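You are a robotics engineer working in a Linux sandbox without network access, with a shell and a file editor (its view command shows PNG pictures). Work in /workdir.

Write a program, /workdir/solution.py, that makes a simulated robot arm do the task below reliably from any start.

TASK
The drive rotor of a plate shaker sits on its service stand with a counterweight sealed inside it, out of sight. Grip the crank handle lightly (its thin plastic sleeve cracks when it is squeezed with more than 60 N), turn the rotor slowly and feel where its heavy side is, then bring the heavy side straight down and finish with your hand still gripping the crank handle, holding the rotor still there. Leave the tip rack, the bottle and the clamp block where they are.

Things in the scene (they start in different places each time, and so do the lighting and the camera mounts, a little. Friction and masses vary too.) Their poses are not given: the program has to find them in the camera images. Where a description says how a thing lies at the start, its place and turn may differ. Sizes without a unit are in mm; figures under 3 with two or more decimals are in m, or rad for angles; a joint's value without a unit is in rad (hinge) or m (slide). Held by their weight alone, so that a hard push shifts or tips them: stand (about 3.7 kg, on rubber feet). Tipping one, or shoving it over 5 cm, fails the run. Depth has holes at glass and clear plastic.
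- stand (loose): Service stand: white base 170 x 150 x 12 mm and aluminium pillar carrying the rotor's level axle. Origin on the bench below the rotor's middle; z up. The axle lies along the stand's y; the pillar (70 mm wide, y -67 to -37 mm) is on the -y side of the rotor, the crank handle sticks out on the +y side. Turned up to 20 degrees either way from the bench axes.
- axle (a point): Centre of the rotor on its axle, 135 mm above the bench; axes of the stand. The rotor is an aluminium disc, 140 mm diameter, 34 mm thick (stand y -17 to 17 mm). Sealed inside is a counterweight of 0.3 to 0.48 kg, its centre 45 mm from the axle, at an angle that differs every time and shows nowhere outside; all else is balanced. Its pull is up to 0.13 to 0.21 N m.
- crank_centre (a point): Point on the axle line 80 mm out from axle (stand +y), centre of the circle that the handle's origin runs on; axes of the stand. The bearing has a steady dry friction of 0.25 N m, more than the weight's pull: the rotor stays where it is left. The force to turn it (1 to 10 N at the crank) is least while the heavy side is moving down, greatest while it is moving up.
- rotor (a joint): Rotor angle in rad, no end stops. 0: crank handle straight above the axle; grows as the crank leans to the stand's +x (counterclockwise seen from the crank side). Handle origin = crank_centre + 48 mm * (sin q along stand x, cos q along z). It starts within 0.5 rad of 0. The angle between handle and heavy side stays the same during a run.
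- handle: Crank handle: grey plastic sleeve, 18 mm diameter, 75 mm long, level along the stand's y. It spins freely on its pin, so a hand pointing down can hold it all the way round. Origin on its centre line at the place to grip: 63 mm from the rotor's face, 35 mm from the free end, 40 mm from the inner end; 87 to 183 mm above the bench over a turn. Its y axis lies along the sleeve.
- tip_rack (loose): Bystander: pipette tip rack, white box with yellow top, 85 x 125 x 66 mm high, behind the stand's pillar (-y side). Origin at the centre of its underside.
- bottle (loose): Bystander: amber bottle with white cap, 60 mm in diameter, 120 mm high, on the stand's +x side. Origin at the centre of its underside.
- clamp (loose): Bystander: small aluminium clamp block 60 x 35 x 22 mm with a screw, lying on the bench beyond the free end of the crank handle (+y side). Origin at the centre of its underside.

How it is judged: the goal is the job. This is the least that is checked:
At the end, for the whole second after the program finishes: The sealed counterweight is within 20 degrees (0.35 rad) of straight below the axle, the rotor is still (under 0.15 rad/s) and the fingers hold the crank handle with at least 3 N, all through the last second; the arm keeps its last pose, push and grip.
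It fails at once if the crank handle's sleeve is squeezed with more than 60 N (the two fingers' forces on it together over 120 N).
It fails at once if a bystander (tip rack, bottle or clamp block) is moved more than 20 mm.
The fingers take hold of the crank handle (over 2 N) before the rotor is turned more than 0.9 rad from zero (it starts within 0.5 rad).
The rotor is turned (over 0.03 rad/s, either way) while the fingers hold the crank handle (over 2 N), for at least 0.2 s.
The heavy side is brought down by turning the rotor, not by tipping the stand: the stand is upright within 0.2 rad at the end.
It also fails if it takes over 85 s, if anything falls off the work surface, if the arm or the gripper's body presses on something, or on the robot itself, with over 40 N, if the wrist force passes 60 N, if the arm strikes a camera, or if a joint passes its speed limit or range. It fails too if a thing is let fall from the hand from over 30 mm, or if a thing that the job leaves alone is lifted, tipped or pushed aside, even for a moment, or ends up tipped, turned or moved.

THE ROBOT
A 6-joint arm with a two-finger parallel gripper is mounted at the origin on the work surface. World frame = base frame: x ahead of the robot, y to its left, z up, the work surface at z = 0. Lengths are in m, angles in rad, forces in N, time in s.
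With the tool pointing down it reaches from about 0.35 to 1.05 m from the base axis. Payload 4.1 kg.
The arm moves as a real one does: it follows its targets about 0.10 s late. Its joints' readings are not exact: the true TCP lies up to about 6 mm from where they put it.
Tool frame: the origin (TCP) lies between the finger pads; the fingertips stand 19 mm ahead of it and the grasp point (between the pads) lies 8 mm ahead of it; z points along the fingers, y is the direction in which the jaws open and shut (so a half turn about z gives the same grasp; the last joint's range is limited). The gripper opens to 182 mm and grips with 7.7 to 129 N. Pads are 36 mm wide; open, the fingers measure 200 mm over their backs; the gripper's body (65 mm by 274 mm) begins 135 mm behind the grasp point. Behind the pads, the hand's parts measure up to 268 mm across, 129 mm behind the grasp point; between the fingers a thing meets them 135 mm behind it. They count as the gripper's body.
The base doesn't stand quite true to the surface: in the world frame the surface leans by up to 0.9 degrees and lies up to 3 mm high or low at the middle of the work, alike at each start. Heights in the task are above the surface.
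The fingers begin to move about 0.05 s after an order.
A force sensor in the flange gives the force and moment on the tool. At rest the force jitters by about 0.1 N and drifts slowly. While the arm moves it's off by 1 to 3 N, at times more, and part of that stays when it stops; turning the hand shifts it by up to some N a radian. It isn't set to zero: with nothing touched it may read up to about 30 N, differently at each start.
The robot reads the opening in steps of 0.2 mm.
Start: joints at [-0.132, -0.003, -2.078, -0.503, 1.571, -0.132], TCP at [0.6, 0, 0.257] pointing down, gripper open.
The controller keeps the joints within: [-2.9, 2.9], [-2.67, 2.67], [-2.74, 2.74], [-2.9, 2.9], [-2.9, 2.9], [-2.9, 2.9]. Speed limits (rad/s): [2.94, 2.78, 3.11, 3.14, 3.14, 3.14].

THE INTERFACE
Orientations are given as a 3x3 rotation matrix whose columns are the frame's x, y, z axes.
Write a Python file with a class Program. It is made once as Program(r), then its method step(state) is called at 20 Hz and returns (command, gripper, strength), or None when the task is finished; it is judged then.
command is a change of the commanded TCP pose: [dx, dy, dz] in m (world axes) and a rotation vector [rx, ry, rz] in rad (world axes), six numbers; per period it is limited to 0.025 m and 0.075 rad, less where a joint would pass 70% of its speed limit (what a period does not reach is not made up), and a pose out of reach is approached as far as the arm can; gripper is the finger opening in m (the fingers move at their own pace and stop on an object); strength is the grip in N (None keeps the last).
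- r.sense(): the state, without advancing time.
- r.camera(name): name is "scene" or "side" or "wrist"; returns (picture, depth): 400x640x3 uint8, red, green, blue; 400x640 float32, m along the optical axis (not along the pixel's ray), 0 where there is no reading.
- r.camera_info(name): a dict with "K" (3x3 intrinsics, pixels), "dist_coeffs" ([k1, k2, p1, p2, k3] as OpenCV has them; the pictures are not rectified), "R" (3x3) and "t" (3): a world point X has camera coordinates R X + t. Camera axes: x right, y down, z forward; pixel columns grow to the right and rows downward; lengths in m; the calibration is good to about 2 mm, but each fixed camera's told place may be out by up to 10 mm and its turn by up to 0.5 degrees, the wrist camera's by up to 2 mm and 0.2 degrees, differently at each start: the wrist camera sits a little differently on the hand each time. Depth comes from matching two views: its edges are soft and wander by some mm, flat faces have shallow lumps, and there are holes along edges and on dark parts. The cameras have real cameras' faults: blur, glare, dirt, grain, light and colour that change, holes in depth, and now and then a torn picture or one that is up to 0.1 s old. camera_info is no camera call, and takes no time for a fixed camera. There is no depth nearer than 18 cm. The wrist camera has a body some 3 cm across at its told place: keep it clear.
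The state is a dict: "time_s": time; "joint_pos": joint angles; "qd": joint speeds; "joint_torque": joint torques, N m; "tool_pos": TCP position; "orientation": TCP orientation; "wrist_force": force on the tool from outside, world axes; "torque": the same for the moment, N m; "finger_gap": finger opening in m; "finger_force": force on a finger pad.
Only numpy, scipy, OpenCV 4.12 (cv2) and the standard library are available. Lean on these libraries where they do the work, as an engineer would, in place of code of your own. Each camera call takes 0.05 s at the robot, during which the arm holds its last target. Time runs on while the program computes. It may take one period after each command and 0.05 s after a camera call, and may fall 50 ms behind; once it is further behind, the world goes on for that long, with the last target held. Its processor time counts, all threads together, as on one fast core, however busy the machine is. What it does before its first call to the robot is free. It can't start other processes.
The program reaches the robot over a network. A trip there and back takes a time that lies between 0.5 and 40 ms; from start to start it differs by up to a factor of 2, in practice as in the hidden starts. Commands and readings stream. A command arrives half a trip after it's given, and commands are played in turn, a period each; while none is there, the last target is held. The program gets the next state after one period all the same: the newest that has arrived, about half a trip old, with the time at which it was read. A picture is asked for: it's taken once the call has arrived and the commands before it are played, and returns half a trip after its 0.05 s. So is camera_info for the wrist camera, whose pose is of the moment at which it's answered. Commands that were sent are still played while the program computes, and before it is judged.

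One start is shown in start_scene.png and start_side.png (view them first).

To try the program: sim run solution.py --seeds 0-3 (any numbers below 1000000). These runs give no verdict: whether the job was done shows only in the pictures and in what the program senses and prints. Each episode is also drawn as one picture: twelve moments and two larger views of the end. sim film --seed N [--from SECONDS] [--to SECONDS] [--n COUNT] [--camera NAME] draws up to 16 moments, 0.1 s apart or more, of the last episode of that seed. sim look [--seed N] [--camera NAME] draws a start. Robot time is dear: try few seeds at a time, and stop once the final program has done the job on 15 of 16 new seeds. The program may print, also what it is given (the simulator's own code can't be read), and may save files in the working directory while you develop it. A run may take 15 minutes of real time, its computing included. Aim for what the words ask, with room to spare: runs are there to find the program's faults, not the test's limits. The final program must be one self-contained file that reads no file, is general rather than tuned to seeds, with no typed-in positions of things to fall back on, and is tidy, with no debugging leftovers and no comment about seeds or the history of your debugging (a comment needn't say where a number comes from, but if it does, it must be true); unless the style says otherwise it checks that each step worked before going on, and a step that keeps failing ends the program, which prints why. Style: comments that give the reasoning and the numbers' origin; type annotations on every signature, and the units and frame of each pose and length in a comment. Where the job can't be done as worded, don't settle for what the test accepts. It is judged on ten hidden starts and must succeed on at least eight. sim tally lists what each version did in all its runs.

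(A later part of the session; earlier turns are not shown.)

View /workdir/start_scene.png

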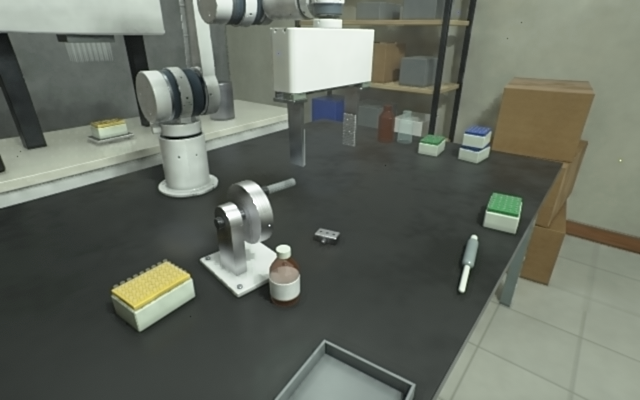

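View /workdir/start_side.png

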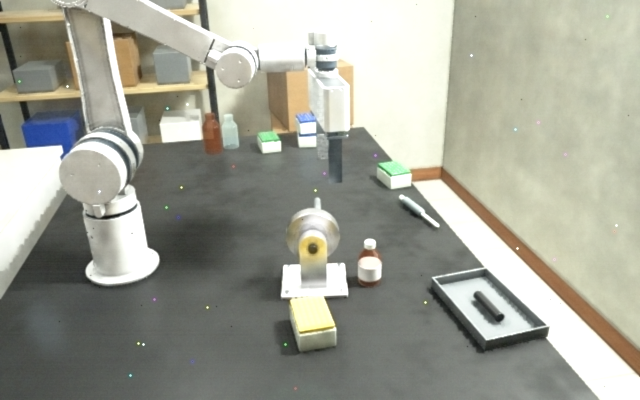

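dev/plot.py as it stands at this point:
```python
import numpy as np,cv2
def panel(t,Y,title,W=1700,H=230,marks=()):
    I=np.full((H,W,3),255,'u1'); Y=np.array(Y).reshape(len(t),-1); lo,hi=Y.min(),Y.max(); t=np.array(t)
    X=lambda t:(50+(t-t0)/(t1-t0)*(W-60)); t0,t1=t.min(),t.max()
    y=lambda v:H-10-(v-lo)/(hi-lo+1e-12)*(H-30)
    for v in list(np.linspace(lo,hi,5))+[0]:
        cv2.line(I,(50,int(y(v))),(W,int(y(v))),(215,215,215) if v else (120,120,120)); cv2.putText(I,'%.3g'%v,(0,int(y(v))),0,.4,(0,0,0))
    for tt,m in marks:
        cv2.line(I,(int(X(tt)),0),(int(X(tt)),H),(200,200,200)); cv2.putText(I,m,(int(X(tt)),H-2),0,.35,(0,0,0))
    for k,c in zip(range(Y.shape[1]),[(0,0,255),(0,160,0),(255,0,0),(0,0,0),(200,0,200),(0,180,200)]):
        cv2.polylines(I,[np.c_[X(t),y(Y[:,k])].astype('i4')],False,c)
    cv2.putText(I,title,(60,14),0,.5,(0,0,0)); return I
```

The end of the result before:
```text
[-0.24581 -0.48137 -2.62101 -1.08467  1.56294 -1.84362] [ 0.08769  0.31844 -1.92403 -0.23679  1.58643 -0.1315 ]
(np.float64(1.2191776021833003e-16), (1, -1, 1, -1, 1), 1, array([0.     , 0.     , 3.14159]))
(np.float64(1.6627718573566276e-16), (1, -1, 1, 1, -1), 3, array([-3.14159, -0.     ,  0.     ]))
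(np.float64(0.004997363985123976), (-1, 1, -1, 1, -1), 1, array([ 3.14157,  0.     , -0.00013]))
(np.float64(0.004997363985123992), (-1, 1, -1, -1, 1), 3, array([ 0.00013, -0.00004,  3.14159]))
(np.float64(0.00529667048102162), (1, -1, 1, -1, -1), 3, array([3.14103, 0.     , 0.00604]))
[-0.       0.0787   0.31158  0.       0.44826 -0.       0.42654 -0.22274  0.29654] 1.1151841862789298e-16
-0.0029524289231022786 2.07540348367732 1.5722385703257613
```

```bash
cd /workdir; cat > dev/arm.py <<'E'
import numpy as np
from scipy.spatial.transform import Rotation as Ro
def rx(a): c,s=np.cos(a),np.sin(a); return np.array([[1,0,0],[0,c,-s],[0,s,c]])
def ry(a): c,s=np.cos(a),np.sin(a); return np.array([[c,0,s],[0,1,0],[-s,0,c]])
def rz(a): c,s=np.cos(a),np.sin(a); return np.array([[c,-s,0],[s,c,0],[0,0,1]])
def fk(q):
    R1=rz(q[0]); o2=R1@[0,.0787,.31158]; R2=R1@ry(q[1]); o3=o2+R2@[0,0,.44826]; R3=R2@ry(-q[2]); o4=o3+R3@[0,0,.42654]
    R4=R3@ry(q[3]+np.pi/2); o5=o4+R4@[-.22274,0,0]; R=R4@rx(np.pi/2-q[4])@rz(q[5]+np.pi); p=o5+R[:,2]*.29654
    ax=np.array([[0,0,1],R1[:,1],-R1[:,1],R1[:,1],-R4[:,0],R[:,2]]); o=np.array([[0,0,0],o2,o3,o4,o5,o5])
    return p,R,np.vstack([np.cross(ax,p-o).T,ax.T])
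def ik(p,R,q):
    for i in range(4):
        a,B,J=fk(q); q=q+np.linalg.solve(J,np.r_[p-a,Ro.from_matrix(R@B.T).as_rotvec()])
    return q
E
cat > dev/id.py <<'E'
import pickle,sys; sys.path.insert(0,'dev')
from arm import *; from plot import *
np.set_printoptions(precision=4,suppress=True,linewidth=150)
for nm in('43408','144822'):
    log,pics,m=pickle.load(open('dev/log_%s.pkl'%nm,'rb')); A=m['A']; Rc=np.c_[A[:,1],A[:,0],[0,0,-1]]
    log=[l for l in log if l['tag'] in('dry0','dry+','dry1','dry-','dry2')]
    g=lambda k:np.array([l[k] for l in log]); t=g('time_s')
    q=g('joint_pos'); qd=g('qd'); tau=g('joint_torque'); u=np.array([ik(l['cmd'],Rc,l['joint_pos']) for l in log])
    print(fk(q[0])[0]-log[0]['tool_pos'])
    P=[]
    for j in range(6):
        best=None
        for d in np.arange(0.04,.25,.005):
            ud=np.interp(t-d,t,u[:,j]); e=ud-q[:,j]; I=np.cumsum(e)*.05-e*.025
            X=np.c_[e,I,np.gradient(ud,t),qd[:,j],np.ones(len(t)),t-t[0],q[:,1],q[:,2]][15:]
            c=np.linalg.lstsq(X,tau[15:,j],rcond=None)[0]; r=np.std(X@c-tau[15:,j])
            if best is None or r<best[0]: best=r,d,c
        print(j,best)
        e=np.interp(t-.15,t,u[:,j])-q[:,j]
        P.append(panel(t,np.c_[e*1e3,(tau[:,j]-tau[:,j].mean())/tau[:,j].std()*3,np.gradient(u[:,j],t)*40,qd[:,j]*40],'j%d e, tau, ud, qd'%j))
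    cv2.imwrite('dev/v.png',np.vstack(P))
E
python3 dev/id.py
```

View /workdir/dev/v.png

```text
[0. 0. 0.]
0 (np.float64(0.8917401427460695), np.float64(0.14999999999999994), array([ 4765.4286, 18182.4979,   147.3817,  -355.5599,    -8.0099,   -16.3106,     3.3301,     3.2816]))
1 (np.float64(4.703658828579071), np.float64(0.18999999999999992), array([ 6547.2124, 17207.961 ,   674.875 ,  -250.0495,    96.0035,     1.2415,   635.7253,     8.2478]))
2 (np.float64(1.4356320024944653), np.float64(0.04), array([ 1908.8253, 12183.9866,  -119.4411,  -147.0445, -2608.7121,    24.1115,   -14.2574, -1322.2935]))
3 (np.float64(0.1514381368523127), np.float64(0.14999999999999994), array([1193.2993, 4870.6897,   51.1522,  -36.2831,  -11.959 ,    9.3438,    2.3299,   -2.4697]))
4 (np.float64(0.03720080191424753), np.float64(0.04), array([ 383.73  , 1645.6307,   -0.    ,   -8.715 ,    2.2688,    2.3657,   -0.029 ,   -0.0525]))
5 (np.float64(0.0757379144726357), np.float64(0.04), array([ 418.1482, 1535.0701,  -68.4691,   -2.8256,  -15.3427,   -1.3752,  -10.8702,   -7.4023]))
[-0.  0.  0.]
0 (np.float64(0.7077618422919459), np.float64(0.16499999999999995), array([ 4592.1009, 17568.8728,   275.3683,  -332.0509,    36.5676,   -16.4219,     5.262 ,     5.1359]))
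1 (np.float64(6.576541274260729), np.float64(0.2449999999999999), array([ 7048.2675, 10148.2266,   824.8825,   -75.9887,   221.3499,     2.865 ,   748.8892,     2.4446]))
2 (np.float64(1.285416565870861), np.float64(0.04), array([ 1761.3516, 12493.4986,  -161.823 ,  -153.9096, -3393.8896,    25.3712,   -10.7007, -1569.9142]))
3 (np.float64(0.7469691698966925), np.float64(0.16999999999999996), array([1109.2395, 4350.9395,   62.0482,  -29.9834,   21.19  ,    7.5696,  -13.0507,   13.3527]))
4 (np.float64(0.06972747102896612), np.float64(0.04), array([ 348.4016, 1652.8909,    0.    ,  -11.1831,    2.3459,    2.3759,   -0.1895,   -0.0118]))
5 (np.float64(0.05894353048801476), np.float64(0.14999999999999994), array([ 396.1625, 1430.0877,   -7.2329,   -0.6626,   -1.2486,   -1.3327,   -1.3265,   -0.6741]))
```

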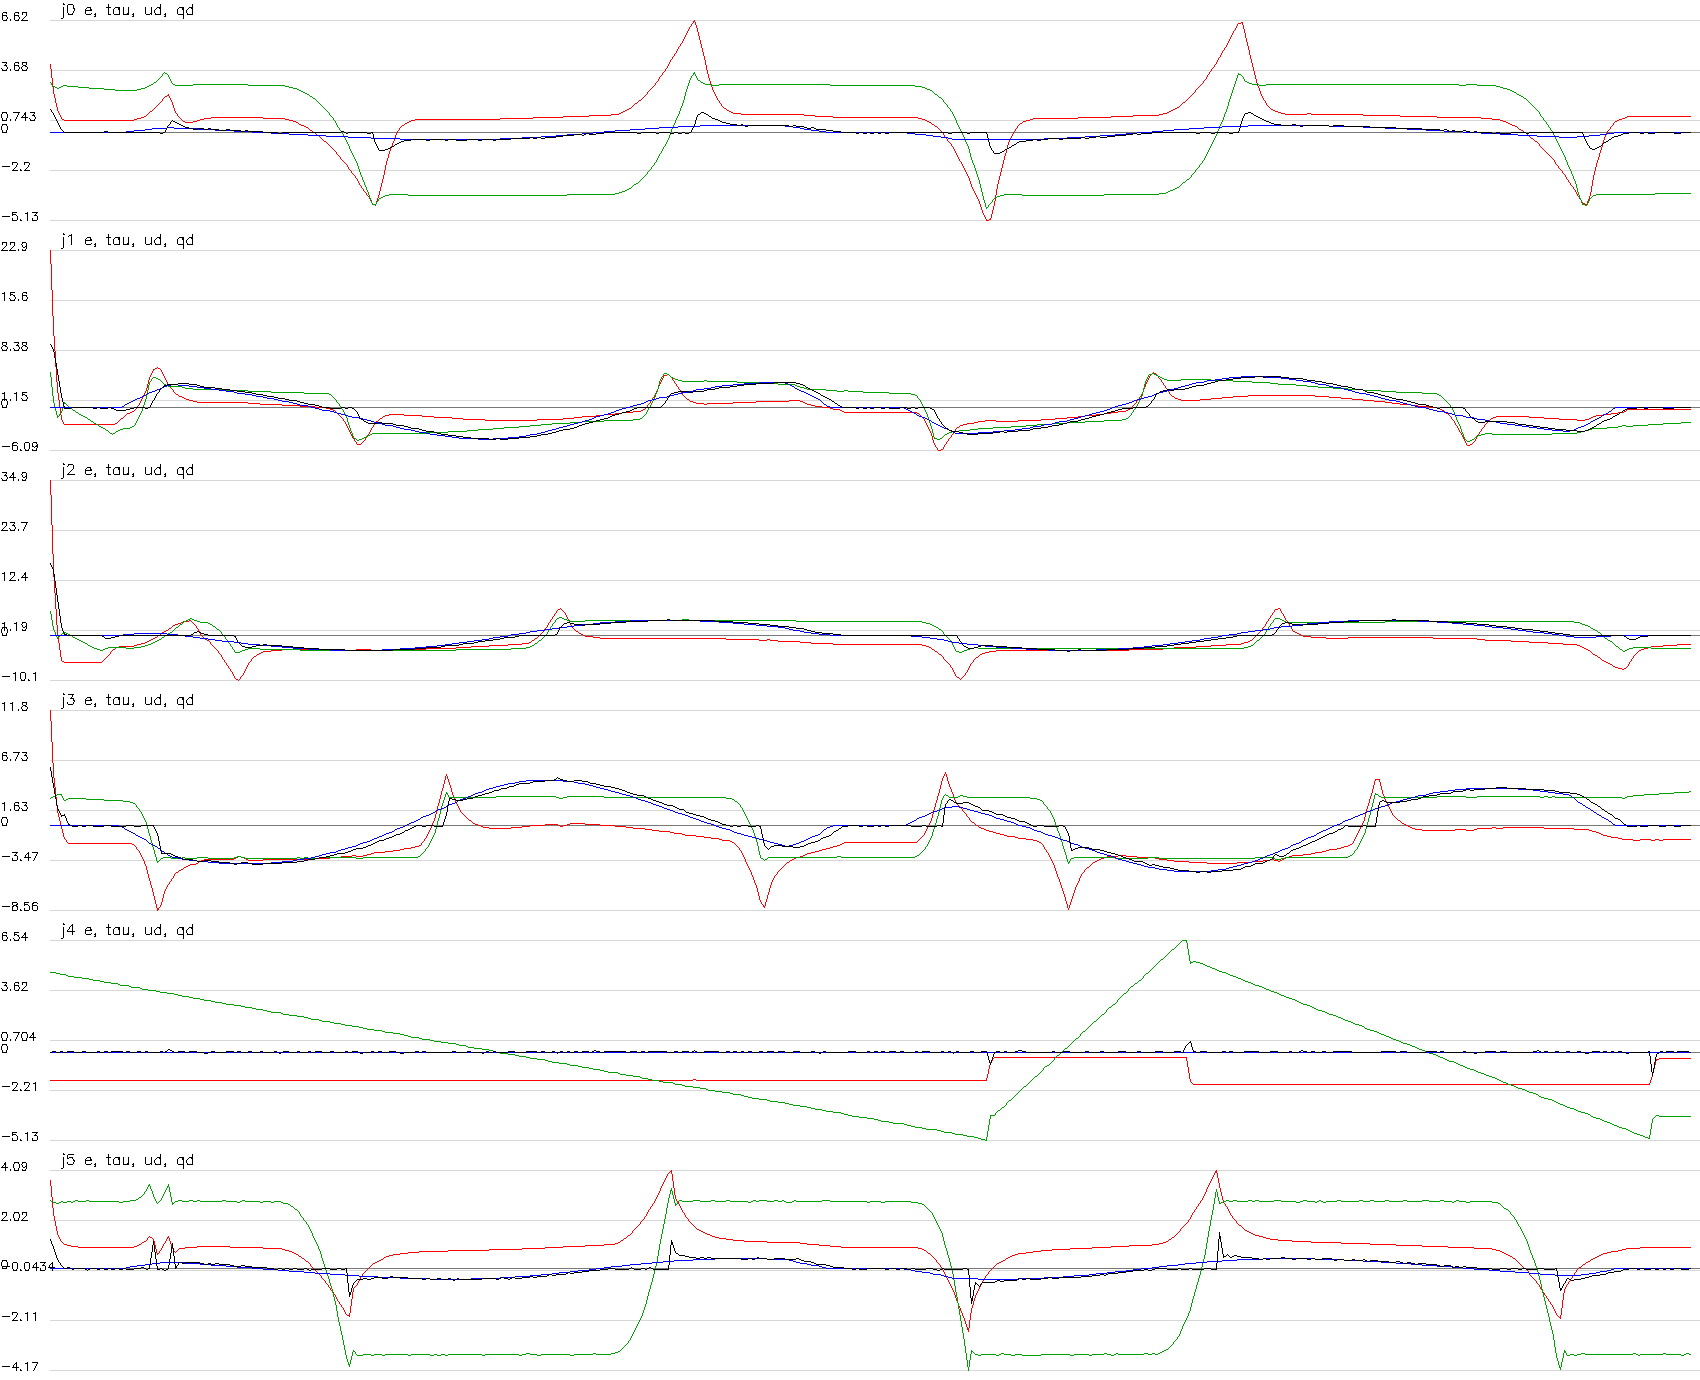

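```bash
cd /workdir; cat > dev/id2.py <<'E'
import pickle,sys; sys.path.insert(0,'dev')
from arm import *; from plot import *
from scipy.ndimage import uniform_filter1d as uf
np.set_printoptions(precision=3,suppress=True,linewidth=150)
P=[]
for nm in('43408','144822'):
    log,pics,m=pickle.load(open('dev/log_%s.pkl'%nm,'rb')); A=m['A']; Rc=np.c_[A[:,1],A[:,0],[0,0,-1]]
    log=[l for l in log if l['tag'] not in('start','view')]
    g=lambda k:np.array([l[k] for l in log]); t=g('time_s'); tag=g('tag')
    mk=[(t[i],tag[i]) for i in range(len(t)) if tag[i]!=tag[i-1]]
    F=(g('wrist_force')-m['bias'])@A; M=g('torque'); M=(M-M[tag=='tare'].mean(0))@A
    air=uf((np.linalg.norm(M,axis=1)>.15)*1.,5)<.01
    P+=[panel(t,uf(F*air[:,None],10,axis=0),'F',marks=mk),panel(t,uf(M*air[:,None],10,axis=0)/.28,'M/.28',marks=mk),panel(t,np.gradient(g('tool_pos')@A,t,axis=0).clip(-.05,.05),'v',marks=mk)]
    for k in ['dry+','dry-','turn-','rel']: s=(tag==k)&air; print(k,s.sum(),F[s].mean(0),M[s].mean(0)/.28) if s.any() else 0
    s=tag=='turn+'; print(np.polyfit(F[s,0],M[s,1],1))
    # servo fit
    s=np.isin(tag,['dry+','dry1','dry-','dry2']); q=g('joint_pos')[s]; qd=g('qd')[s]; tau=g('joint_torque')[s]; u=np.array([ik(c,Rc,x) for c,x in zip(g('cmd')[s],q)]); ts=t[s]
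    for j in range(6):
        best=None
        for d in np.arange(0.1,.2,.005):
            ud=np.interp(ts-d,ts,u[:,j]); e=ud-q[:,j]; I=np.cumsum(e)*.05-e*.025
            X=np.c_[e+4*I,qd[:,j],np.gradient(ud,ts),np.ones(len(ts)),ts-ts[0],u[:,1],u[:,2]][15:]
            c=np.linalg.lstsq(X,tau[15:,j],rcond=None)[0]; r=np.std(X@c-tau[15:,j])
            if best is None or r<best[0]: best=r,d,c
        mv=abs(qd[:,j])>.5*np.percentile(abs(qd[:,j]),80)
        c2=np.linalg.lstsq(np.c_[np.sign(qd[:,j]),np.ones(len(ts)),q[:,1],q[:,2]][mv],tau[mv,j],rcond=None)[0]
        print(j,'%.2f %.3f'%best[:2],best[2],'Fc',c2[0],'w',c2[0]/best[2][0]*1e3,np.ptp(tau[:,j])/2)
cv2.imwrite('dev/v.png',np.vstack(P))
E
python3 dev/id2.py
```

View /workdir/dev/v.png

```text
dry+ 192 [ 0.354  0.04  -0.304] [-0.018  0.003 -0.034]
dry- 192 [ 0.4   -0.021 -0.422] [-0.021  0.007 -0.035]
rel 27 [ 0.302 -0.031 -0.317] [-0.016  0.006 -0.018]
[-0.265  0.085]
0 0.81 0.100 [4495.554 -350.637  106.185 -109.838  -16.173  -57.558  -35.518] Fc 30.28606590985493 w 6.736892173262779 36.995633235117715
1 5.03 0.195 [4633.409 -286.198  528.613   90.044    1.408  783.72    -2.204] Fc 25.643274345677913 w 5.534428881105806 38.955386120439286
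2 1.57 0.110 [3084.698 -158.592  113.796 -918.673   24.408  -12.82  -478.017] Fc 19.868237353836584 w 6.440902182228231 24.827260941293684
3 0.14 0.195 [1204.373  -34.902   66.98   407.253    9.244 -214.783  214.8  ] Fc 5.899912223722714 w 4.898739822308217 7.029420314797639
4 0.04 0.100 [409.888  -8.416  -0.      1.989   2.357   0.057  -0.036] Fc 0.018428358028147275 w 0.04495954356881199 2.644793079541924
5 0.07 0.100 [375.374  -2.486 -15.138  -7.905  -1.349  -4.837  -3.016] Fc 1.1917792786373447 w 3.174914430219474 1.3667896757599713
dry+ 192 [ 0.398  0.448 -0.409] [-0.037  0.043  0.03 ]
dry- 192 [ 0.307  0.467 -0.453] [-0.032  0.043  0.028]
turn- 241 [ 0.388  0.588 -0.492] [-0.033  0.043  0.033]
rel 31 [ 0.317  0.668 -0.558] [-0.053  0.059  0.044]
[-0.278  0.159]
0 0.61 0.110 [4429.149 -344.779  179.027  -91.051  -16.592  -75.551  -42.769] Fc 30.364750850607205 w 6.8556617711860355 36.98495209826244
1 7.42 0.195 [3114.008 -159.864  411.603   53.82     3.54   313.603   -9.147] Fc 24.967386372720746 w 8.017764466896457 38.63236041117903
2 1.38 0.100 [ 3230.306  -160.023    59.998 -1836.926    26.261    -9.02   -852.914] Fc 19.91299208912727 w 6.164429396318148 24.33676254626154
3 0.71 0.195 [1128.165  -31.34    68.38   239.845    7.828 -126.09   127.668] Fc 5.92621400441214 w 5.252966016667693 6.942433131847399
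4 0.08 0.100 [409.238  -9.864   0.      1.83    2.352   0.044  -0.152] Fc 0.019980000404801516 w 0.04882240944846996 2.659815118731535
5 0.05 0.115 [363.454  -0.904  -9.295  -7.805  -1.357  -5.701  -3.23 ] Fc 1.193997624599942 w 3.285136640620476 1.4429301802416397
```

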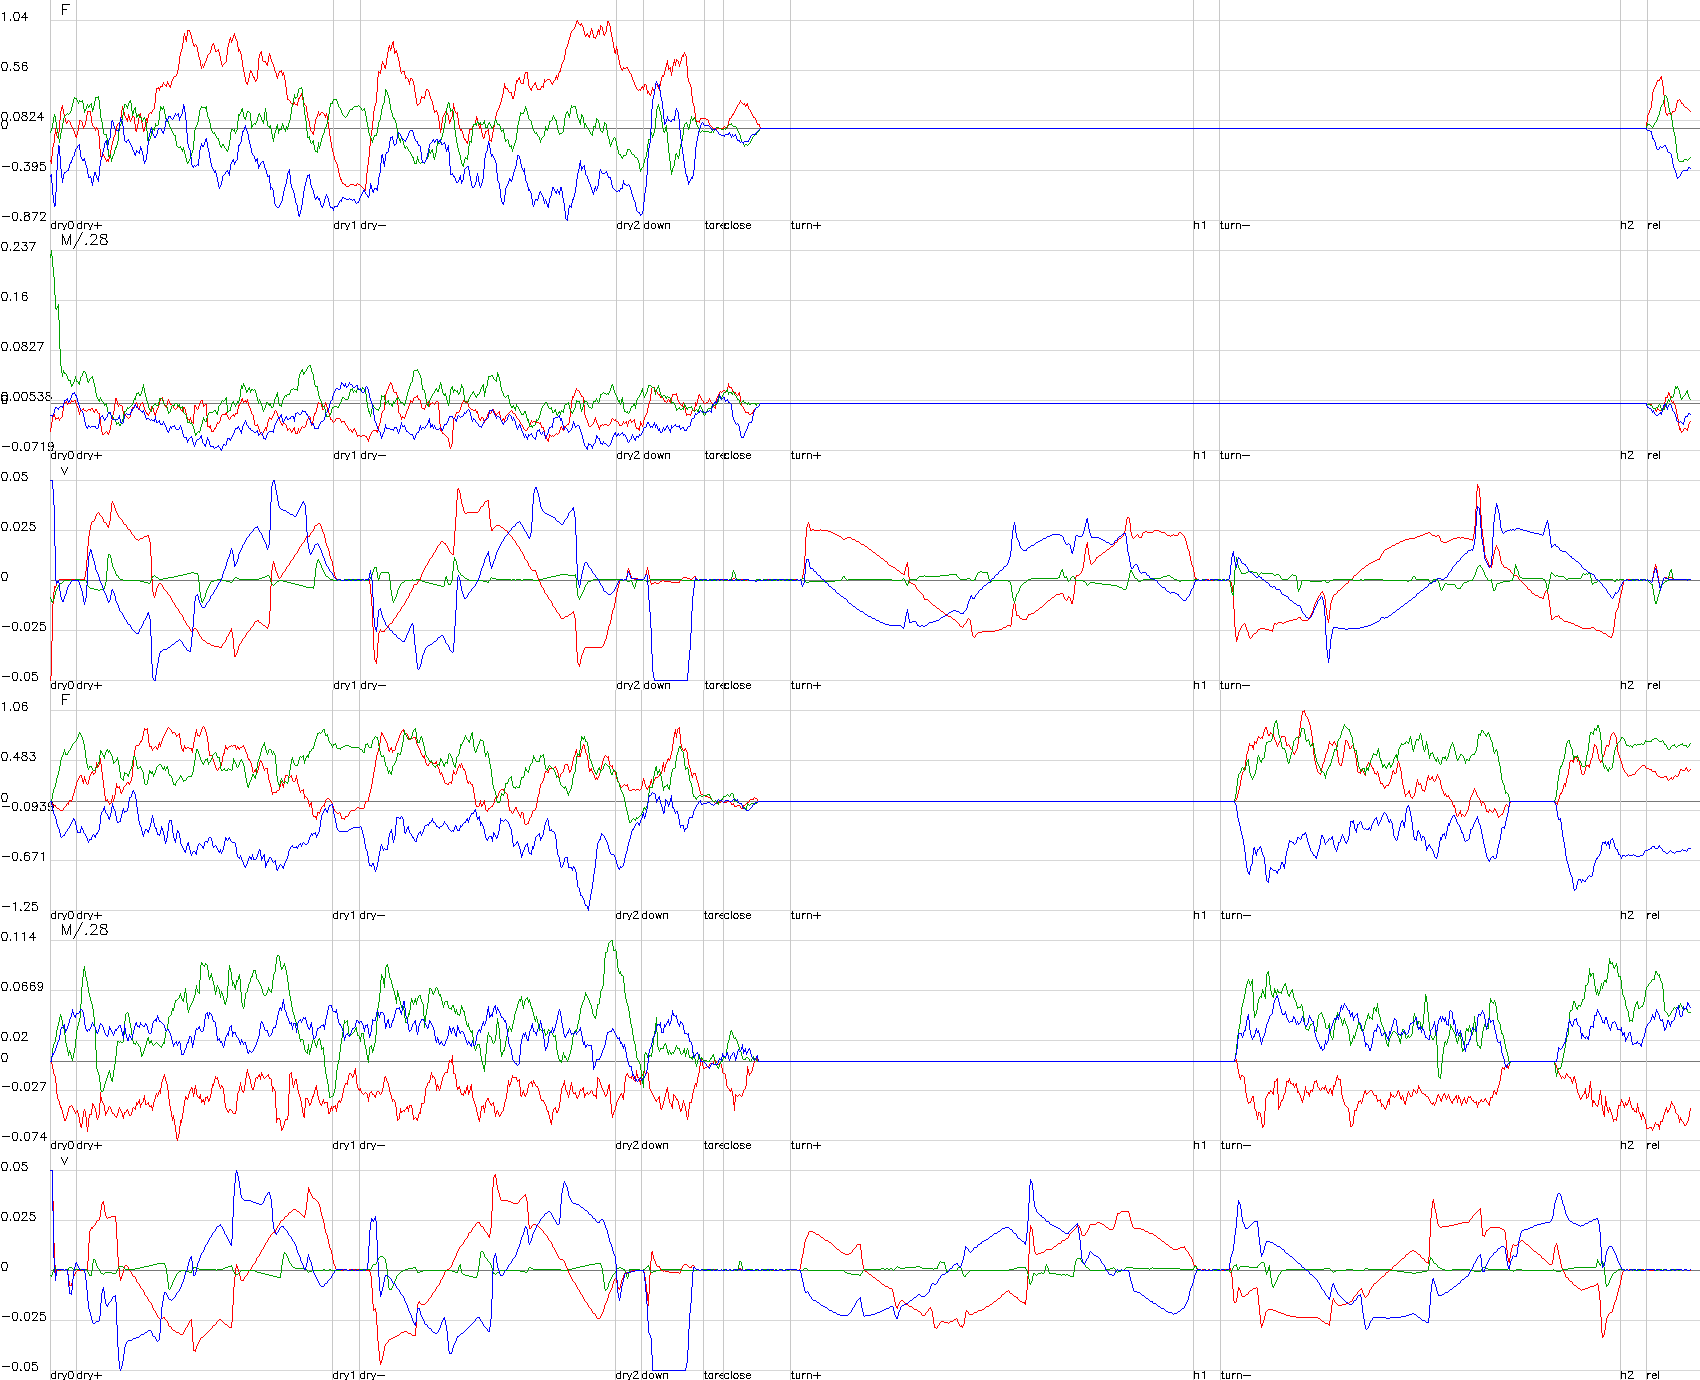

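```bash
cd /workdir; cat > solution.py <<'E'
"""Feel for the shaker rotor's hidden counterweight and turn it straight down.

1. Find the stand with the fixed cameras, then measure it closely with the wrist camera.
2. Zero the force sensor while the hand circles in free air.
3. Grip the crank handle from above and turn it once round, yielding to side loads.
4. Fit friction plus a sine to the turning force; the sine's phase gives the heavy side.
5. Turn the heavy side down and hold the handle still.

Units are m, rad, s and N. Poses are in the world frame unless a comment says otherwise.
Stand axes: y along the axle towards the handle, z up. The crank angle is 0 with the
handle on top and grows towards the stand's +x.
"""
from __future__ import annotations

from dataclasses import dataclass
from itertools import product
from typing import Any, Generator, TypeVar

import cv2
import numpy as np
from scipy import ndimage
from scipy.optimize import least_squares
from scipy.spatial.transform import Rotation

T = TypeVar("T")
Array = np.ndarray
Command = tuple[Array, float, float]  # change of pose (m, rad; world), opening (m), grip (N)
Steps = Generator[Command, None, T]   # yields one command per period, then returns a T

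PERIOD = 0.05  # s
ATTEMPTS = 3
UP = np.array([0.0, 0.0, 1.0])

# The stand, from the task's description: m, in stand axes, measured from the rotor's centre.
AXLE_HEIGHT = 0.135  # above the bench
DISC_RADIUS, DISC_HALF_THICKNESS = 0.070, 0.017
PILLAR_HALF_WIDTH, PILLAR_Y, PILLAR_HALF_THICKNESS = 0.035, -0.052, 0.015
SLEEVE_RADIUS, SLEEVE_Y, SLEEVE_HALF_LENGTH = 0.009, 0.0775, 0.0375
CRANK_RADIUS, GRIP_Y = 0.048, 0.080

# Places for the TCP: m, in stand axes, from the rotor's centre. From the viewpoint the wrist
# camera sees the disc and all of the handle; on both, the fingertips clear the disc by 35 mm.
VIEWPOINT = np.array([0.0, 0.020, 0.135])
AIR_CIRCLE_CENTRE = np.array([0.0, GRIP_Y, 0.150])
AIR_CIRCLE_RADIUS = 0.024  # m

GRIP_DEPTH = 0.005    # m from TCP down to the handle's centre line: 14 mm short of the fingertips
GRIP_FORCE = 25.0     # N: under half of what cracks the sleeve, and holds the crank's 10 N
APPROACH_GAP = 0.070  # m: 26 mm of room on each side of the sleeve
TOUCH_FORCE = 8.0     # N: well above the sensor's error of up to 3 N in motion

CRANK_SPEED = 0.3     # rad/s
CRANK_ACCEL = 0.6     # rad/s^2
CRANK_FORCE = 10.0    # N: the most that turning should take, from the description
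# Pulling the handle up with about 15 N was seen to rock the stand, so the hand yields to every
# load that does not turn the rotor, and slows down while such a load lasts. The gains are low
# because the arm is stiff and answers late.
YIELD_SPRING = 0.06e-3  # m/N
YIELD_RATE = 0.25e-3    # m/s per N
SLOW_LOAD, STOP_LOAD, ABORT_LOAD = 5.0, 12.0, 35.0  # N

# Arm geometry (m), fitted to the robot's own joint and TCP readings.
SHOULDER = np.array([0.0, 0.0787, 0.3116])  # from the base, in the frame turned by joint 1
UPPER_ARM, FOREARM, WRIST_TO_TCP = 0.4483, 0.4265, 0.2965
# The joints behave as PI servos with much dry friction, which stalls a joint each time it
# reverses and throws the TCP up to 6 mm off its path. Fitted to recorded joint torques:
JOINT_FRICTION = np.array([30.3, 25.3, 19.9, 5.9, 2.2, 1.2])              # N m
JOINT_STIFFNESS = np.array([4500.0, 4500.0, 3150.0, 1200.0, 410.0, 370.0])  # N m/rad
INTEGRAL_TIME = 0.25      # s
FRICTION_SHARE = 0.9      # the part made up for: too much would make the joints chatter
REVERSAL_TRAVEL = 0.25e-3  # rad of joint travel over which the friction is taken to build up


class StepFailed(Exception):
    """A step of the job could not be done; the message says why."""


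@dataclass
class Stand:
    """Where the stand is and how its crank lies."""

    axle: Array   # centre of the rotor (m, world)
    yaw: float    # turn of the stand about the vertical (rad)
    crank: float  # crank angle (rad)

    @property
    def axes(self) -> Array:
        """The stand's axes as columns (world)."""
        return Rotation.from_euler("z", self.yaw).as_matrix()

    @property
    def hand_orientation(self) -> Rotation:
        """Fingers down, jaws across the handle, wrist camera facing the rotor's crank side."""
        return Rotation.from_matrix(np.column_stack([self.axes[:, 1], self.axes[:, 0], -UP]))

    def to_world(self, point: Array) -> Array:
        """World position (m) of a point given in stand axes from the rotor's centre (m)."""
        return self.axle + self.axes @ point

    def to_local(self, points: Array) -> Array:
        """World points (m) in stand axes from the rotor's centre (m)."""
        return (points - self.axle) @ self.axes

    def radial(self, angle: float) -> Array:
        """Unit vector (world) from the axle towards the handle at a crank angle (rad)."""
        return self.axes @ np.array([np.sin(angle), 0.0, np.cos(angle)])


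@dataclass
class Imbalance:
    """What the turning force tells about the rotor; forces in N at the crank."""

    down_angle: float  # crank angle (rad) that puts the heavy side straight down
    pull: float
    friction: float
    scatter: float     # r.m.s. misfit

    @property
    def plausible(self) -> bool:
        """The description gives a pull of 2.7 to 4.4 N and 5.2 N of friction at the crank."""
        return 2.0 < self.pull < 5.5 and 3.5 < self.friction < 7.5 and self.scatter < 1.0


def wrap(angle: float) -> float:
    """The same angle (rad) between -pi and pi."""
    return (angle + np.pi) % (2 * np.pi) - np.pi


# ---------------------------------------------------------------- seeing

def point_cloud(depth: Array, info: dict[str, Array]) -> Array:
    """World points (m) of a depth picture, without the unreliable pixels along depth edges."""
    jump = cv2.morphologyEx(depth, cv2.MORPH_GRADIENT, np.ones((3, 3), np.uint8))
    rows, cols = np.nonzero((depth > 0) & (jump < 0.02))
    if len(rows) == 0:
        return np.empty((0, 3))
    pixels = np.column_stack([cols, rows]).astype(np.float32)[:, None]
    rays = cv2.convertPointsToHomogeneous(cv2.undistortPoints(pixels, info["K"], info["dist_coeffs"]))
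    return (rays[:, 0] * depth[rows, cols][:, None] - info["t"]) @ info["R"]


def surface_distance(stand: Stand, points: Array) -> Array:
    """Signed distance (m) of world points from the nearest of disc, pillar and sleeve."""
    x, y, z = stand.to_local(points).T
    sleeve_x, sleeve_z = CRANK_RADIUS * np.sin(stand.crank), CRANK_RADIUS * np.cos(stand.crank)
    # Each part is an outline drawn out along y; the pillar's top is round about the axle.
    across = np.array([np.hypot(x, z) - DISC_RADIUS,
                       np.hypot(x, np.maximum(z, 0)) - PILLAR_HALF_WIDTH,
                       np.hypot(x - sleeve_x, z - sleeve_z) - SLEEVE_RADIUS])
    along = np.array([np.abs(y) - DISC_HALF_THICKNESS,
                      np.abs(y - PILLAR_Y) - PILLAR_HALF_THICKNESS,
                      np.abs(y - SLEEVE_Y) - SLEEVE_HALF_LENGTH])
    outside = np.hypot(np.maximum(across, 0), np.maximum(along, 0))
    return (outside + np.minimum(np.maximum(across, along), 0)).min(axis=0)


def fit_stand(guess: Stand, points: Array, noise: float, count: int) -> tuple[float, Stand]:
    """Fit the stand to about `count` of the world points (m), good to `noise` (m).

    Returns the share of the points that lie on the fitted shape, and the fit.
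    """
    points = points[::max(1, len(points) // count)]
    fit = least_squares(lambda p: surface_distance(Stand(p[:3], p[3], p[4]), points),
                        [*guess.axle, guess.yaw, guess.crank], loss="cauchy", f_scale=noise,
                        x_scale=[1, 1, 1, 1 / DISC_RADIUS, 1 / CRANK_RADIUS], max_nfev=30)
    return float(np.mean(np.abs(fit.fun) < 2 * noise)), Stand(fit.x[:3], fit.x[3], fit.x[4])


def search_stand(points: Array) -> list[tuple[float, Stand]]:
    """Scored fits of the stand to the tall things within reach in a fixed camera's points (m, world)."""
    reach = np.hypot(points[:, 0], points[:, 1])
    points = points[(points[:, 0] > 0.25) & (reach < 1.05) & (np.abs(points[:, 2]) < 0.3)]
    if len(points) == 0:
        return []
    bench = np.median(points[:, 2])
    # This slice holds the rotor's upper half and passes over the 120 mm bottle.
    tall = points[(points[:, 2] > bench + 0.13) & (points[:, 2] < bench + 0.22)]
    if len(tall) == 0:
        return []
    cells = tuple(((tall[:, :2] - tall[:, :2].min(axis=0)) / 0.02).astype(int).T)
    occupied = np.zeros(np.max(cells, axis=1) + 1, bool)
    occupied[cells] = True
    labels = ndimage.label(ndimage.binary_dilation(occupied), np.ones((3, 3)))[0][cells]
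    fits = []
    for label in np.argsort(-np.bincount(labels))[:3]:
        cluster = tall[labels == label]
        if len(cluster) < 150:
            continue
        x, y, _ = np.median(cluster, axis=0)
        # Disc and pillar are easily mistaken for each other, so start from several guesses (rad, m).
        for yaw, shift in product((-0.4, 0.0, 0.4), (0.0, 0.03)):
            guess = Stand(np.array([x, y + shift, bench + AXLE_HEIGHT]), yaw, 0.0)
            share, stand = fit_stand(guess, cluster, noise=0.003, count=400)
            upright = abs(stand.axle[2] - bench - AXLE_HEIGHT) < 0.015
            if upright and abs(stand.yaw) < 0.8:
                fits.append((share, stand))
    return fits


def measure_stand(rough: Stand, points: Array) -> Stand | None:
    """The stand fitted to the wrist camera's points (m, world); None if they don't bear it out."""
    x, y, z = rough.to_local(points).T
    near = (np.abs(x) < 0.09) & (y > -0.09) & (y < 0.14) & (z > -0.005) & (z < 0.09)
    on_sleeve = near & (y > 0.055)
    if on_sleeve.sum() < 100:
        return None
    crank = np.arcsin(np.clip(np.median(x[on_sleeve]) / CRANK_RADIUS, -0.6, 0.6))
    _, stand = fit_stand(Stand(rough.axle, rough.yaw, crank), points[near], noise=0.005, count=800)
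    share, stand = fit_stand(stand, points[near], noise=0.0015, count=2500)
    sleeve_misfit = np.median(np.abs(surface_distance(stand, points[on_sleeve])))
    return stand if share > 0.75 and sleeve_misfit < 0.002 else None


# ---------------------------------------------------------------- feeling

def fit_imbalance(angles: Array, forces: Array, directions: Array) -> Imbalance:
    """Fit the handle's force on the hand along the crank circle (N) at crank angles (rad).

    With the weight `phase` ahead of the handle, turning in direction +1 or -1 gives
    force = pull * sin(angle + phase) - friction * direction.
    """
    terms = np.column_stack([np.sin(angles), np.cos(angles), -directions])
    fit = least_squares(lambda p: terms @ p - forces, np.zeros(3), loss="soft_l1", f_scale=0.5)
    sine, cosine, friction = fit.x
    return Imbalance(down_angle=wrap(np.pi - np.arctan2(cosine, sine)), pull=np.hypot(sine, cosine),
                     friction=friction, scatter=np.sqrt(np.mean(fit.fun ** 2)))


# ---------------------------------------------------------------- moving

def jacobian(state: dict[str, Any]) -> Array:
    """TCP motion (m, rad; world) per joint motion (rad) in the given state."""
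    q, tcp, tool_z = state["joint_pos"], state["tool_pos"], state["orientation"][:, 2]
    base = Rotation.from_euler("z", q[0])
    pitches = np.cumsum([q[1], -q[2], q[3]])
    upper_arm, forearm, wrist_link = (base * Rotation.from_euler("y", pitches[:, None])).apply(UP)
    sideways = base.apply([0.0, 1.0, 0.0])
    shoulder = base.apply(SHOULDER)
    elbow = shoulder + UPPER_ARM * upper_arm
    wrist = tcp - WRIST_TO_TCP * tool_z
    axes = np.array([UP, sideways, -sideways, sideways, wrist_link, tool_z])
    origins = np.array([np.zeros(3), shoulder, elbow, elbow + FOREARM * forearm, wrist, wrist])
    return np.vstack([np.cross(axes, tcp - origins).T, axes.T])


class Servo:
    """Turns wanted TCP poses (m, world) into commands, making up for the joints' friction.

    When a joint is to reverse, its target is kicked by friction / stiffness, which flips the
    torque at once. The kick then fades as fast as the joint's integrator takes that torque over.
    """

    def __init__(self, state: dict[str, Any]) -> None:
        self.position = np.array(state["tool_pos"])  # wanted pose
        self.orientation = Rotation.from_matrix(state["orientation"])
        self.sent_position = self.position.copy()    # commanded pose: the wanted one plus the kick
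        self.sent_orientation = self.orientation
        self.friction = np.zeros(6)    # each joint's friction as a share of its sliding value
        self.integrated = np.zeros(6)  # the part of that which its integrator already carries

    def command(self, state: dict[str, Any], position: Array, orientation: Rotation) -> Array:
        """The change of commanded pose (m, rad; world) that leads to the wanted pose."""
        jac = jacobian(state)
        step = np.r_[position - self.position, (orientation * self.orientation.inv()).as_rotvec()]
        self.position, self.orientation = position, orientation
        self.friction = np.clip(self.friction + np.linalg.solve(jac, step) / REVERSAL_TRAVEL, -1, 1)
        lacking = (self.friction - self.integrated) / (1 + 0.5 * PERIOD / INTEGRAL_TIME)
        self.integrated += lacking * PERIOD / INTEGRAL_TIME
        kick = jac @ (FRICTION_SHARE * JOINT_FRICTION / JOINT_STIFFNESS * lacking)
        position, orientation = position + kick[:3], Rotation.from_rotvec(kick[3:]) * orientation
        change = np.r_[position - self.sent_position, (orientation * self.sent_orientation.inv()).as_rotvec()]
        self.sent_position, self.sent_orientation = position, orientation
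        return change

    def align(self, shift: Array, turn: Rotation) -> None:
        """Take note that the robot's target lies `shift` (m) and `turn` (world) from the one kept here."""
        self.sent_position = self.sent_position + shift
        self.sent_orientation = turn * self.sent_orientation
        self.position, self.orientation = self.position + shift, turn * self.orientation

    def park(self, state: dict[str, Any]) -> None:
        """Want the pose the arm is in, with no push against friction, so that no joint slips later."""
        self.position = np.array(state["tool_pos"])
        self.orientation = Rotation.from_matrix(state["orientation"])
        self.friction = np.zeros(6)


class Program:
    """The job, written as a generator that yields one command per period."""

    def __init__(self, r: Any) -> None:
        self.robot = r
        self.state = r.sense()
        self.servo = Servo(self.state)
        self.gap = float(self.state["finger_gap"])  # ordered finger opening (m)
        self.force_zero = np.zeros(3)  # the sensor's reading without load (N, world)
        self.centre = np.zeros(3)      # centre of the TCP's crank circle (m, world), learnt by feel
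        self.angle = 0.0               # ordered crank angle (rad)
        self.side_load = np.zeros(3)   # smoothed force that does not turn the rotor (N, world)
        self.job = self.run()

    def step(self, state: dict[str, Any]) -> Command | None:
        self.state = state
        try:
            return next(self.job, None)
        except StepFailed as reason:
            print(f"Stopped at {state['time_s']:.1f} s: {reason}")
            return None

    def run(self) -> Steps[None]:
        # Rising 60 mm lets the open fingers swing over the rotor and takes them out of the search.
        yield from self.move(self.servo.position + 0.06 * UP)
        stand = yield from self.locate_stand()
        yield from self.zero_in_air(stand)
        stand = yield from self.grip_handle(stand)
        imbalance = yield from self.feel_imbalance(stand)
        yield from self.bring_down(stand, imbalance.down_angle)

    # ---- basic motions

    @property
    def force(self) -> Array:
        """Force on the hand (N, world)."""
        return self.state["wrist_force"] - self.force_zero

    def command(self, position: Array, orientation: Rotation | None = None) -> Command:
        """This period's command for a TCP pose (m, world); by default the hand keeps its orientation."""
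        orientation = self.servo.orientation if orientation is None else orientation
        return self.servo.command(self.state, position, orientation), self.gap, GRIP_FORCE

    def wait(self, seconds: float) -> Steps[None]:
        for _ in range(round(seconds / PERIOD)):
            yield self.command(self.servo.position)

    def move(self, position: Array, orientation: Rotation | None = None, speed: float = 0.15,
             guarded: bool = False) -> Steps[bool]:
        """Move smoothly to a TCP pose (m, world) at a mean speed (m/s); False if a guarded move touched."""
        start, start_orientation = self.servo.position, self.servo.orientation
        turn = np.zeros(3) if orientation is None else (orientation * start_orientation.inv()).as_rotvec()
        # A mean of 0.7 rad/s peaks at 0.055 rad a period, inside the limit of 0.075.
        seconds = max(np.linalg.norm(position - start) / speed, np.linalg.norm(turn) / 0.7, 0.5)
        for phase in np.linspace(0, np.pi, round(seconds / PERIOD) + 1)[1:]:
            if guarded and np.linalg.norm(self.force) > TOUCH_FORCE:
                return False
            part = (1 - np.cos(phase)) / 2
            yield self.command(start + part * (position - start),
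                               Rotation.from_rotvec(part * turn) * start_orientation)
        return True

    # ---- finding the stand

    def look(self, camera: str) -> Array:
        """The points (m, world) that a camera sees now."""
        _, depth = self.robot.camera(camera)
        return point_cloud(depth, self.robot.camera_info(camera))

    def locate_stand(self) -> Steps[Stand]:
        """Find the stand roughly, then measure it from above with the wrist camera.

        The fixed cameras may be 10 mm out, whereas the wrist camera shares the hand's own error.
        """
        for _ in range(ATTEMPTS):
            fits = search_stand(self.look("scene")) + search_stand(self.look("side"))
            share, rough = max(fits, key=lambda fit: fit[0], default=(0.0, None))
            if share < 0.7:
                yield from self.wait(0.3)
                continue
            yield from self.move(rough.to_world(VIEWPOINT), rough.hand_orientation)
            yield from self.wait(0.5)
            # A picture may be torn or stale, so two in a row have to agree.
            previous = None
            for _ in range(5):
                stand = measure_stand(rough, self.look("wrist"))
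                if (stand and previous and np.linalg.norm(stand.axle - previous.axle) < 0.002
                        and abs(stand.yaw - previous.yaw) < 0.02 and abs(stand.crank - previous.crank) < 0.04):
                    return Stand((stand.axle + previous.axle) / 2, (stand.yaw + previous.yaw) / 2,
                                 (stand.crank + previous.crank) / 2)
                previous = stand
                yield from self.wait(0.1)
            yield from self.move(self.servo.position + 0.04 * UP)
        raise StepFailed("the cameras gave no trustworthy pose for the stand and its handle")

    # ---- getting ready

    def zero_in_air(self, stand: Stand) -> Steps[None]:
        """Zero the force sensor and the servo's bookkeeping over one circle in free air.

        A steady force offset feels just like the counterweight. The sensor's error follows the
        way the arm last moved, so a zero taken at rest was seen to be 0.5 N off; the mean over
        a circle at cranking speed, with the hand turned as for cranking, repeats far better.
        """
        self.gap = APPROACH_GAP
        centre = stand.to_world(AIR_CIRCLE_CENTRE)
        count = round(2 * np.pi * AIR_CIRCLE_RADIUS / (CRANK_SPEED * CRANK_RADIUS * PERIOD))
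        lead_in = 15  # periods, to get under way
        path = [centre + AIR_CIRCLE_RADIUS * stand.radial(np.pi + 2 * np.pi * i / count)
                for i in range(-lead_in, count)]
        yield from self.move(path[0], stand.hand_orientation)
        states = []
        for point in path:
            yield self.command(point)
            states.append(self.state)
        states = states[lead_in:]
        forces = np.array([state["wrist_force"] for state in states])
        if forces.std(axis=0).max() > 2.0:
            raise StepFailed("the force sensor is unsteady with the hand in free air")
        self.force_zero = forces.mean(axis=0)
        # Over a closed path the joints' integrators make the mean pose equal the mean target.
        position = np.mean([state["tool_pos"] for state in states], axis=0)
        orientation = Rotation.from_matrix([state["orientation"] for state in states]).mean()
        self.servo.align(position - centre, orientation * stand.hand_orientation.inv())

    def holds_handle(self) -> bool:
        """Whether the fingers press on something as thick as the sleeve."""
        return (abs(self.state["finger_gap"] - 2 * SLEEVE_RADIUS) < 0.004
                and self.state["finger_force"] > GRIP_FORCE / 3)

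    def grip_handle(self, stand: Stand) -> Steps[Stand]:
        """Take the handle from above; returns the stand's pose as last measured."""
        for attempt in range(ATTEMPTS):
            if attempt > 0:
                stand = yield from self.locate_stand()
            self.centre = stand.to_world(np.array([0.0, GRIP_Y, GRIP_DEPTH]))
            self.angle = stand.crank
            grip = self.centre + CRANK_RADIUS * stand.radial(self.angle)
            above = grip + 0.08 * UP
            yield from self.move(above, stand.hand_orientation)
            if (yield from self.move(grip, speed=0.06, guarded=True)):
                yield from self.wait(0.3)
                # Closing at about 40 mm/s keeps the pads from striking the sleeve.
                for self.gap in np.linspace(APPROACH_GAP, 0.0, 35):
                    yield self.command(grip)
                yield from self.wait(0.3)
                if self.holds_handle():
                    return stand
            self.gap = APPROACH_GAP
            yield from self.wait(0.6)
            yield from self.move(above)
        raise StepFailed("the fingers could not get hold of the crank handle")

    # ---- cranking

    def crank_angle(self, stand: Stand) -> float:
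        """The crank angle (rad) at which the hand is now."""
        x, _, z = (self.state["tool_pos"] - self.centre) @ stand.axes
        return float(np.arctan2(x, z))

    def follow_crank(self, stand: Stand) -> Command:
        """This period's command for the ordered crank angle, yielding to side loads."""
        if not self.holds_handle():
            raise StepFailed("the crank handle slipped out of the fingers")
        tangent = stand.radial(self.crank_angle(stand) + np.pi / 2)
        load = self.force - np.clip(self.force @ tangent, -CRANK_FORCE, CRANK_FORCE) * tangent
        self.side_load += 0.4 * (load - self.side_load)  # smooths the jitter over about 0.1 s
        if np.linalg.norm(self.side_load) > ABORT_LOAD:
            raise StepFailed("the crank resists far more than it should")
        self.centre = self.centre + YIELD_RATE * PERIOD * self.side_load
        return self.command(self.centre + CRANK_RADIUS * stand.radial(self.angle) + YIELD_SPRING * self.side_load)

    def crank(self, stand: Stand, turn: float) -> Steps[list[dict[str, Any]]]:
        """Turn the crank by `turn` (rad); returns the states met while it was well under way."""
        goal, direction, speed = self.angle + turn, np.sign(turn), 0.0
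        deadline = self.state["time_s"] + 1.5 * abs(turn) / CRANK_SPEED + 4.0
        states = []
        while (left := direction * (goal - self.angle)) > 1e-4:
            if self.state["time_s"] > deadline:
                raise StepFailed("the crank keeps binding")
            ease = np.interp(np.linalg.norm(self.side_load), [SLOW_LOAD, STOP_LOAD], [1.0, 0.0])
            speed = min(speed + CRANK_ACCEL * PERIOD, ease * CRANK_SPEED, np.sqrt(2 * CRANK_ACCEL * left))
            self.angle += direction * min(speed * PERIOD, left)
            yield self.follow_crank(stand)
            # The first 0.15 rad take up the slack; until then the rotor may not be sliding yet.
            if speed > CRANK_SPEED / 2 and abs(turn) - left > 0.15:
                states.append(self.state)
        return states

    def feel_imbalance(self, stand: Stand) -> Steps[Imbalance]:
        """Turn the rotor once round, and back again if that gave no clear answer."""
        for direction in (1.0, -1.0):
            states = yield from self.crank(stand, direction * (2 * np.pi + 0.2))
            x, _, z = stand.to_local(np.array([state["tool_pos"] for state in states])).T
            forces = (np.array([state["wrist_force"] for state in states]) - self.force_zero) @ stand.axes
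            # The crank has led the hand round its true circle, which gives the angles.
            centre = least_squares(lambda c: np.hypot(x - c[0], z - c[1]) - CRANK_RADIUS, [0.0, GRIP_DEPTH]).x
            angles = np.arctan2(x - centre[0], z - centre[1])
            turning = forces[:, 0] * np.cos(angles) - forces[:, 2] * np.sin(angles)
            imbalance = fit_imbalance(angles, turning, np.full(len(angles), direction))
            print(f"Felt a pull of {imbalance.pull:.2f} N and friction of {imbalance.friction:.2f} N "
                  f"(misfit {imbalance.scatter:.2f} N): heavy side down at {imbalance.down_angle:.2f} rad")
            if imbalance.plausible:
                return imbalance
        raise StepFailed("the turning force does not show a clear heavy side")

    def bring_down(self, stand: Stand, down_angle: float) -> Steps[None]:
        """Turn the short way to the crank angle `down_angle` (rad) and check that the hand rests there."""
        for _ in range(ATTEMPTS):
            yield from self.crank(stand, wrap(down_angle - self.angle))
            for _ in range(round(1.0 / PERIOD)):
                yield self.follow_crank(stand)
            yield from self.wait(0.4)
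            self.servo.park(self.state)
            yield from self.wait(1.0)
            before = self.crank_angle(stand)
            yield from self.wait(1.0)
            angle = self.crank_angle(stand)
            error = wrap(angle - down_angle)
            if self.holds_handle() and abs(error) < 0.08 and abs(wrap(angle - before)) < 0.01:
                print(f"Done: holding the crank still, {error:+.3f} rad from heavy side down")
                return
            self.angle = angle
        raise StepFailed("the rotor would not rest with its heavy side down")
E
cat > dev/wrap.py <<'E'

import pickle
_P=Program
class Program(_P):
    def __init__(s,r):
        s.log=[];s.pics=[];s.meta={}; super().__init__(r); s.name='%d'%(abs(s.state['wrist_force'][2])*1e4); print(s.name)
    def look(s,c):
        return super().look(c)
    def grip_handle(s,stand):
        s.meta.update(A=stand.axes,bias=s.force_zero,stand=(stand.axle,stand.yaw,stand.crank)); print(stand); s.stand=stand
        return (yield from super().grip_handle(stand))
    def feel_imbalance(s,stand):
        s.pics.append(s.robot.camera('wrist')[0])
        o=yield from super().feel_imbalance(stand); s.meta['down']=o.down_angle; return o
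    def run(s):
        yield from super().run()
        s.pics.append(s.robot.camera('wrist')[0])
        yield from s.after()
    def after(s):
        yield from s.wait(1.5)
        if CHECK:
            yield from s.crank(s.stand,-(2*np.pi+.2)); yield from s.wait(.5)
    def step(s,st):
        o=super().step(st)
        g=s.job; tag=[]
        while g is not None and g.gi_frame is not None: tag.append(g.gi_code.co_name); g=g.gi_yieldfrom
        tag=[t for t in tag if t!='run']
        s.log.append(dict(st,tag=(tag+['end'])[0],sub=(['end']+tag)[-1],cmd=s.servo.position.copy(),c=s.centre.copy(),ang=s.angle,fr=s.servo.friction.copy()))
        if o is None: pickle.dump((s.log,s.pics,s.meta),open('dev/log_%s.pkl'%s.name,'wb'))
        return o
E
cat > dev/mk.sh <<'E'
(cat solution.py; echo "CHECK=$1"; cat dev/wrap.py) > dev/logged.py
E
cat > dev/a.py <<'E'
import pickle,sys; sys.path.insert(0,'dev')
from plot import *
for nm in sys.argv[1:]:
    log,pics,m=pickle.load(open('dev/log_%s.pkl'%nm,'rb'))
    log=[l for l in log if l['tag'] not in('move','locate_stand')][20:]
    g=lambda k:np.array([l[k] for l in log]); t=g('time_s'); A=m['A']; tag=g('tag')
    mk=[(t[i],tag[i]) for i in range(len(t)) if tag[i]!=tag[i-1]]
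    F=(g('wrist_force')-m['bias'])@A
    d=(g('tool_pos')-g('c'))@A; q=np.arctan2(d[:,0],d[:,2])
    Ft=F[:,0]*np.cos(q)-F[:,2]*np.sin(q); Fr=F[:,0]*np.sin(q)+F[:,2]*np.cos(q)
    on=~np.isin(tag,['zero_in_air','grip_handle'])
    c=(g('c')-g('c')[on][0])@A*1e3*on[:,None]
    e=(g('tool_pos')[3:]-g('cmd')[:-3])@A*1e3
    P=[panel(t[3:],e.clip(-4,4),'track err',marks=mk),panel(t,F,'F',marks=mk),panel(t,np.c_[Ft,Fr,q],'Ft Fr q',marks=mk),panel(t,c,'c',marks=mk),panel(t,g('qd').clip(-.08,.08),'qd',marks=mk),panel(t,g('fr')+np.arange(6)*2.5,'fr',marks=mk)]
    cv2.imwrite('dev/a_%s.png'%nm,np.vstack(P))
E
python3 - <<'E'
import sys,pickle,time; sys.path[:0]=['.','dev']
import solution as S, arm, numpy as np, glob
log,pics,m=pickle.load(open('dev/log_43408.pkl','rb')); st=log[500]
print(abs(S.jacobian(st)-arm.fk(st['joint_pos'])[2]).max())
for f in glob.glob('dev/probe_*.pkl'):
  for D in pickle.load(open(f,'rb')):
    for n in('scene','side'):
        t=time.time(); print(n,max(S.search_stand(S.point_cloud(D[n][0][1],D[n][1])),key=lambda f:f[0]),time.time()-t)
r=max(S.search_stand(S.point_cloud(*pics[0][2:4])),key=lambda f:f[0])[1]
for p in pics[1:3]: print(S.measure_stand(r,S.point_cloud(*p[2:4])))
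E
```

```text
7.227250339020275e-05
scene (0.9638009049773756, Stand(axle=array([ 0.47743502, -0.0583847 ,  0.1335836 ]), yaw=np.float64(0.030043552274307155), crank=np.float64(0.513736110372056))) 0.12413454055786133
side (0.9109090909090909, Stand(axle=array([ 0.48619734, -0.05729152,  0.13233602]), yaw=np.float64(0.032801100441474856), crank=np.float64(0.0))) 0.09952878952026367
scene (0.9610983981693364, Stand(axle=array([ 0.47789302, -0.0584085 ,  0.1324683 ]), yaw=np.float64(0.020925213341629514), crank=np.float64(0.5222836841933399))) 0.10311603546142578
side (0.9185185185185185, Stand(axle=array([ 0.48652243, -0.05597861,  0.13387741]), yaw=np.float64(0.06258481543938223), crank=np.float64(0.0))) 0.10284280776977539
scene (0.9412955465587044, Stand(axle=array([ 0.4365457 , -0.15090133,  0.14418568]), yaw=np.float64(-0.42180891790870984), crank=np.float64(0.4071924110090724))) 0.10800051689147949
side (0.970873786407767, Stand(axle=array([ 0.43787993, -0.14817514,  0.12810489]), yaw=np.float64(-0.44935260340921407), crank=np.float64(9.88605751525246))) 0.08744001388549805
scene (0.9433198380566802, Stand(axle=array([ 0.43649465, -0.15061711,  0.14417126]), yaw=np.float64(-0.4379980501827994), crank=np.float64(0.542664269121739))) 0.11390876770019531
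side (0.9485294117647058, Stand(axle=array([ 0.43730626, -0.14779119,  0.12870794]), yaw=np.float64(-0.4330588404523074), crank=np.float64(9.902743741538774))) 0.08873319625854492
Stand(axle=array([0.59885457, 0.04140722, 0.12959141]), yaw=np.float64(0.21691481277909178), crank=np.float64(-0.3382839276622594))
Stand(axle=array([0.59900286, 0.04117679, 0.12966903]), yaw=np.float64(0.2160603097573472), crank=np.float64(-0.3401384477287497))
```

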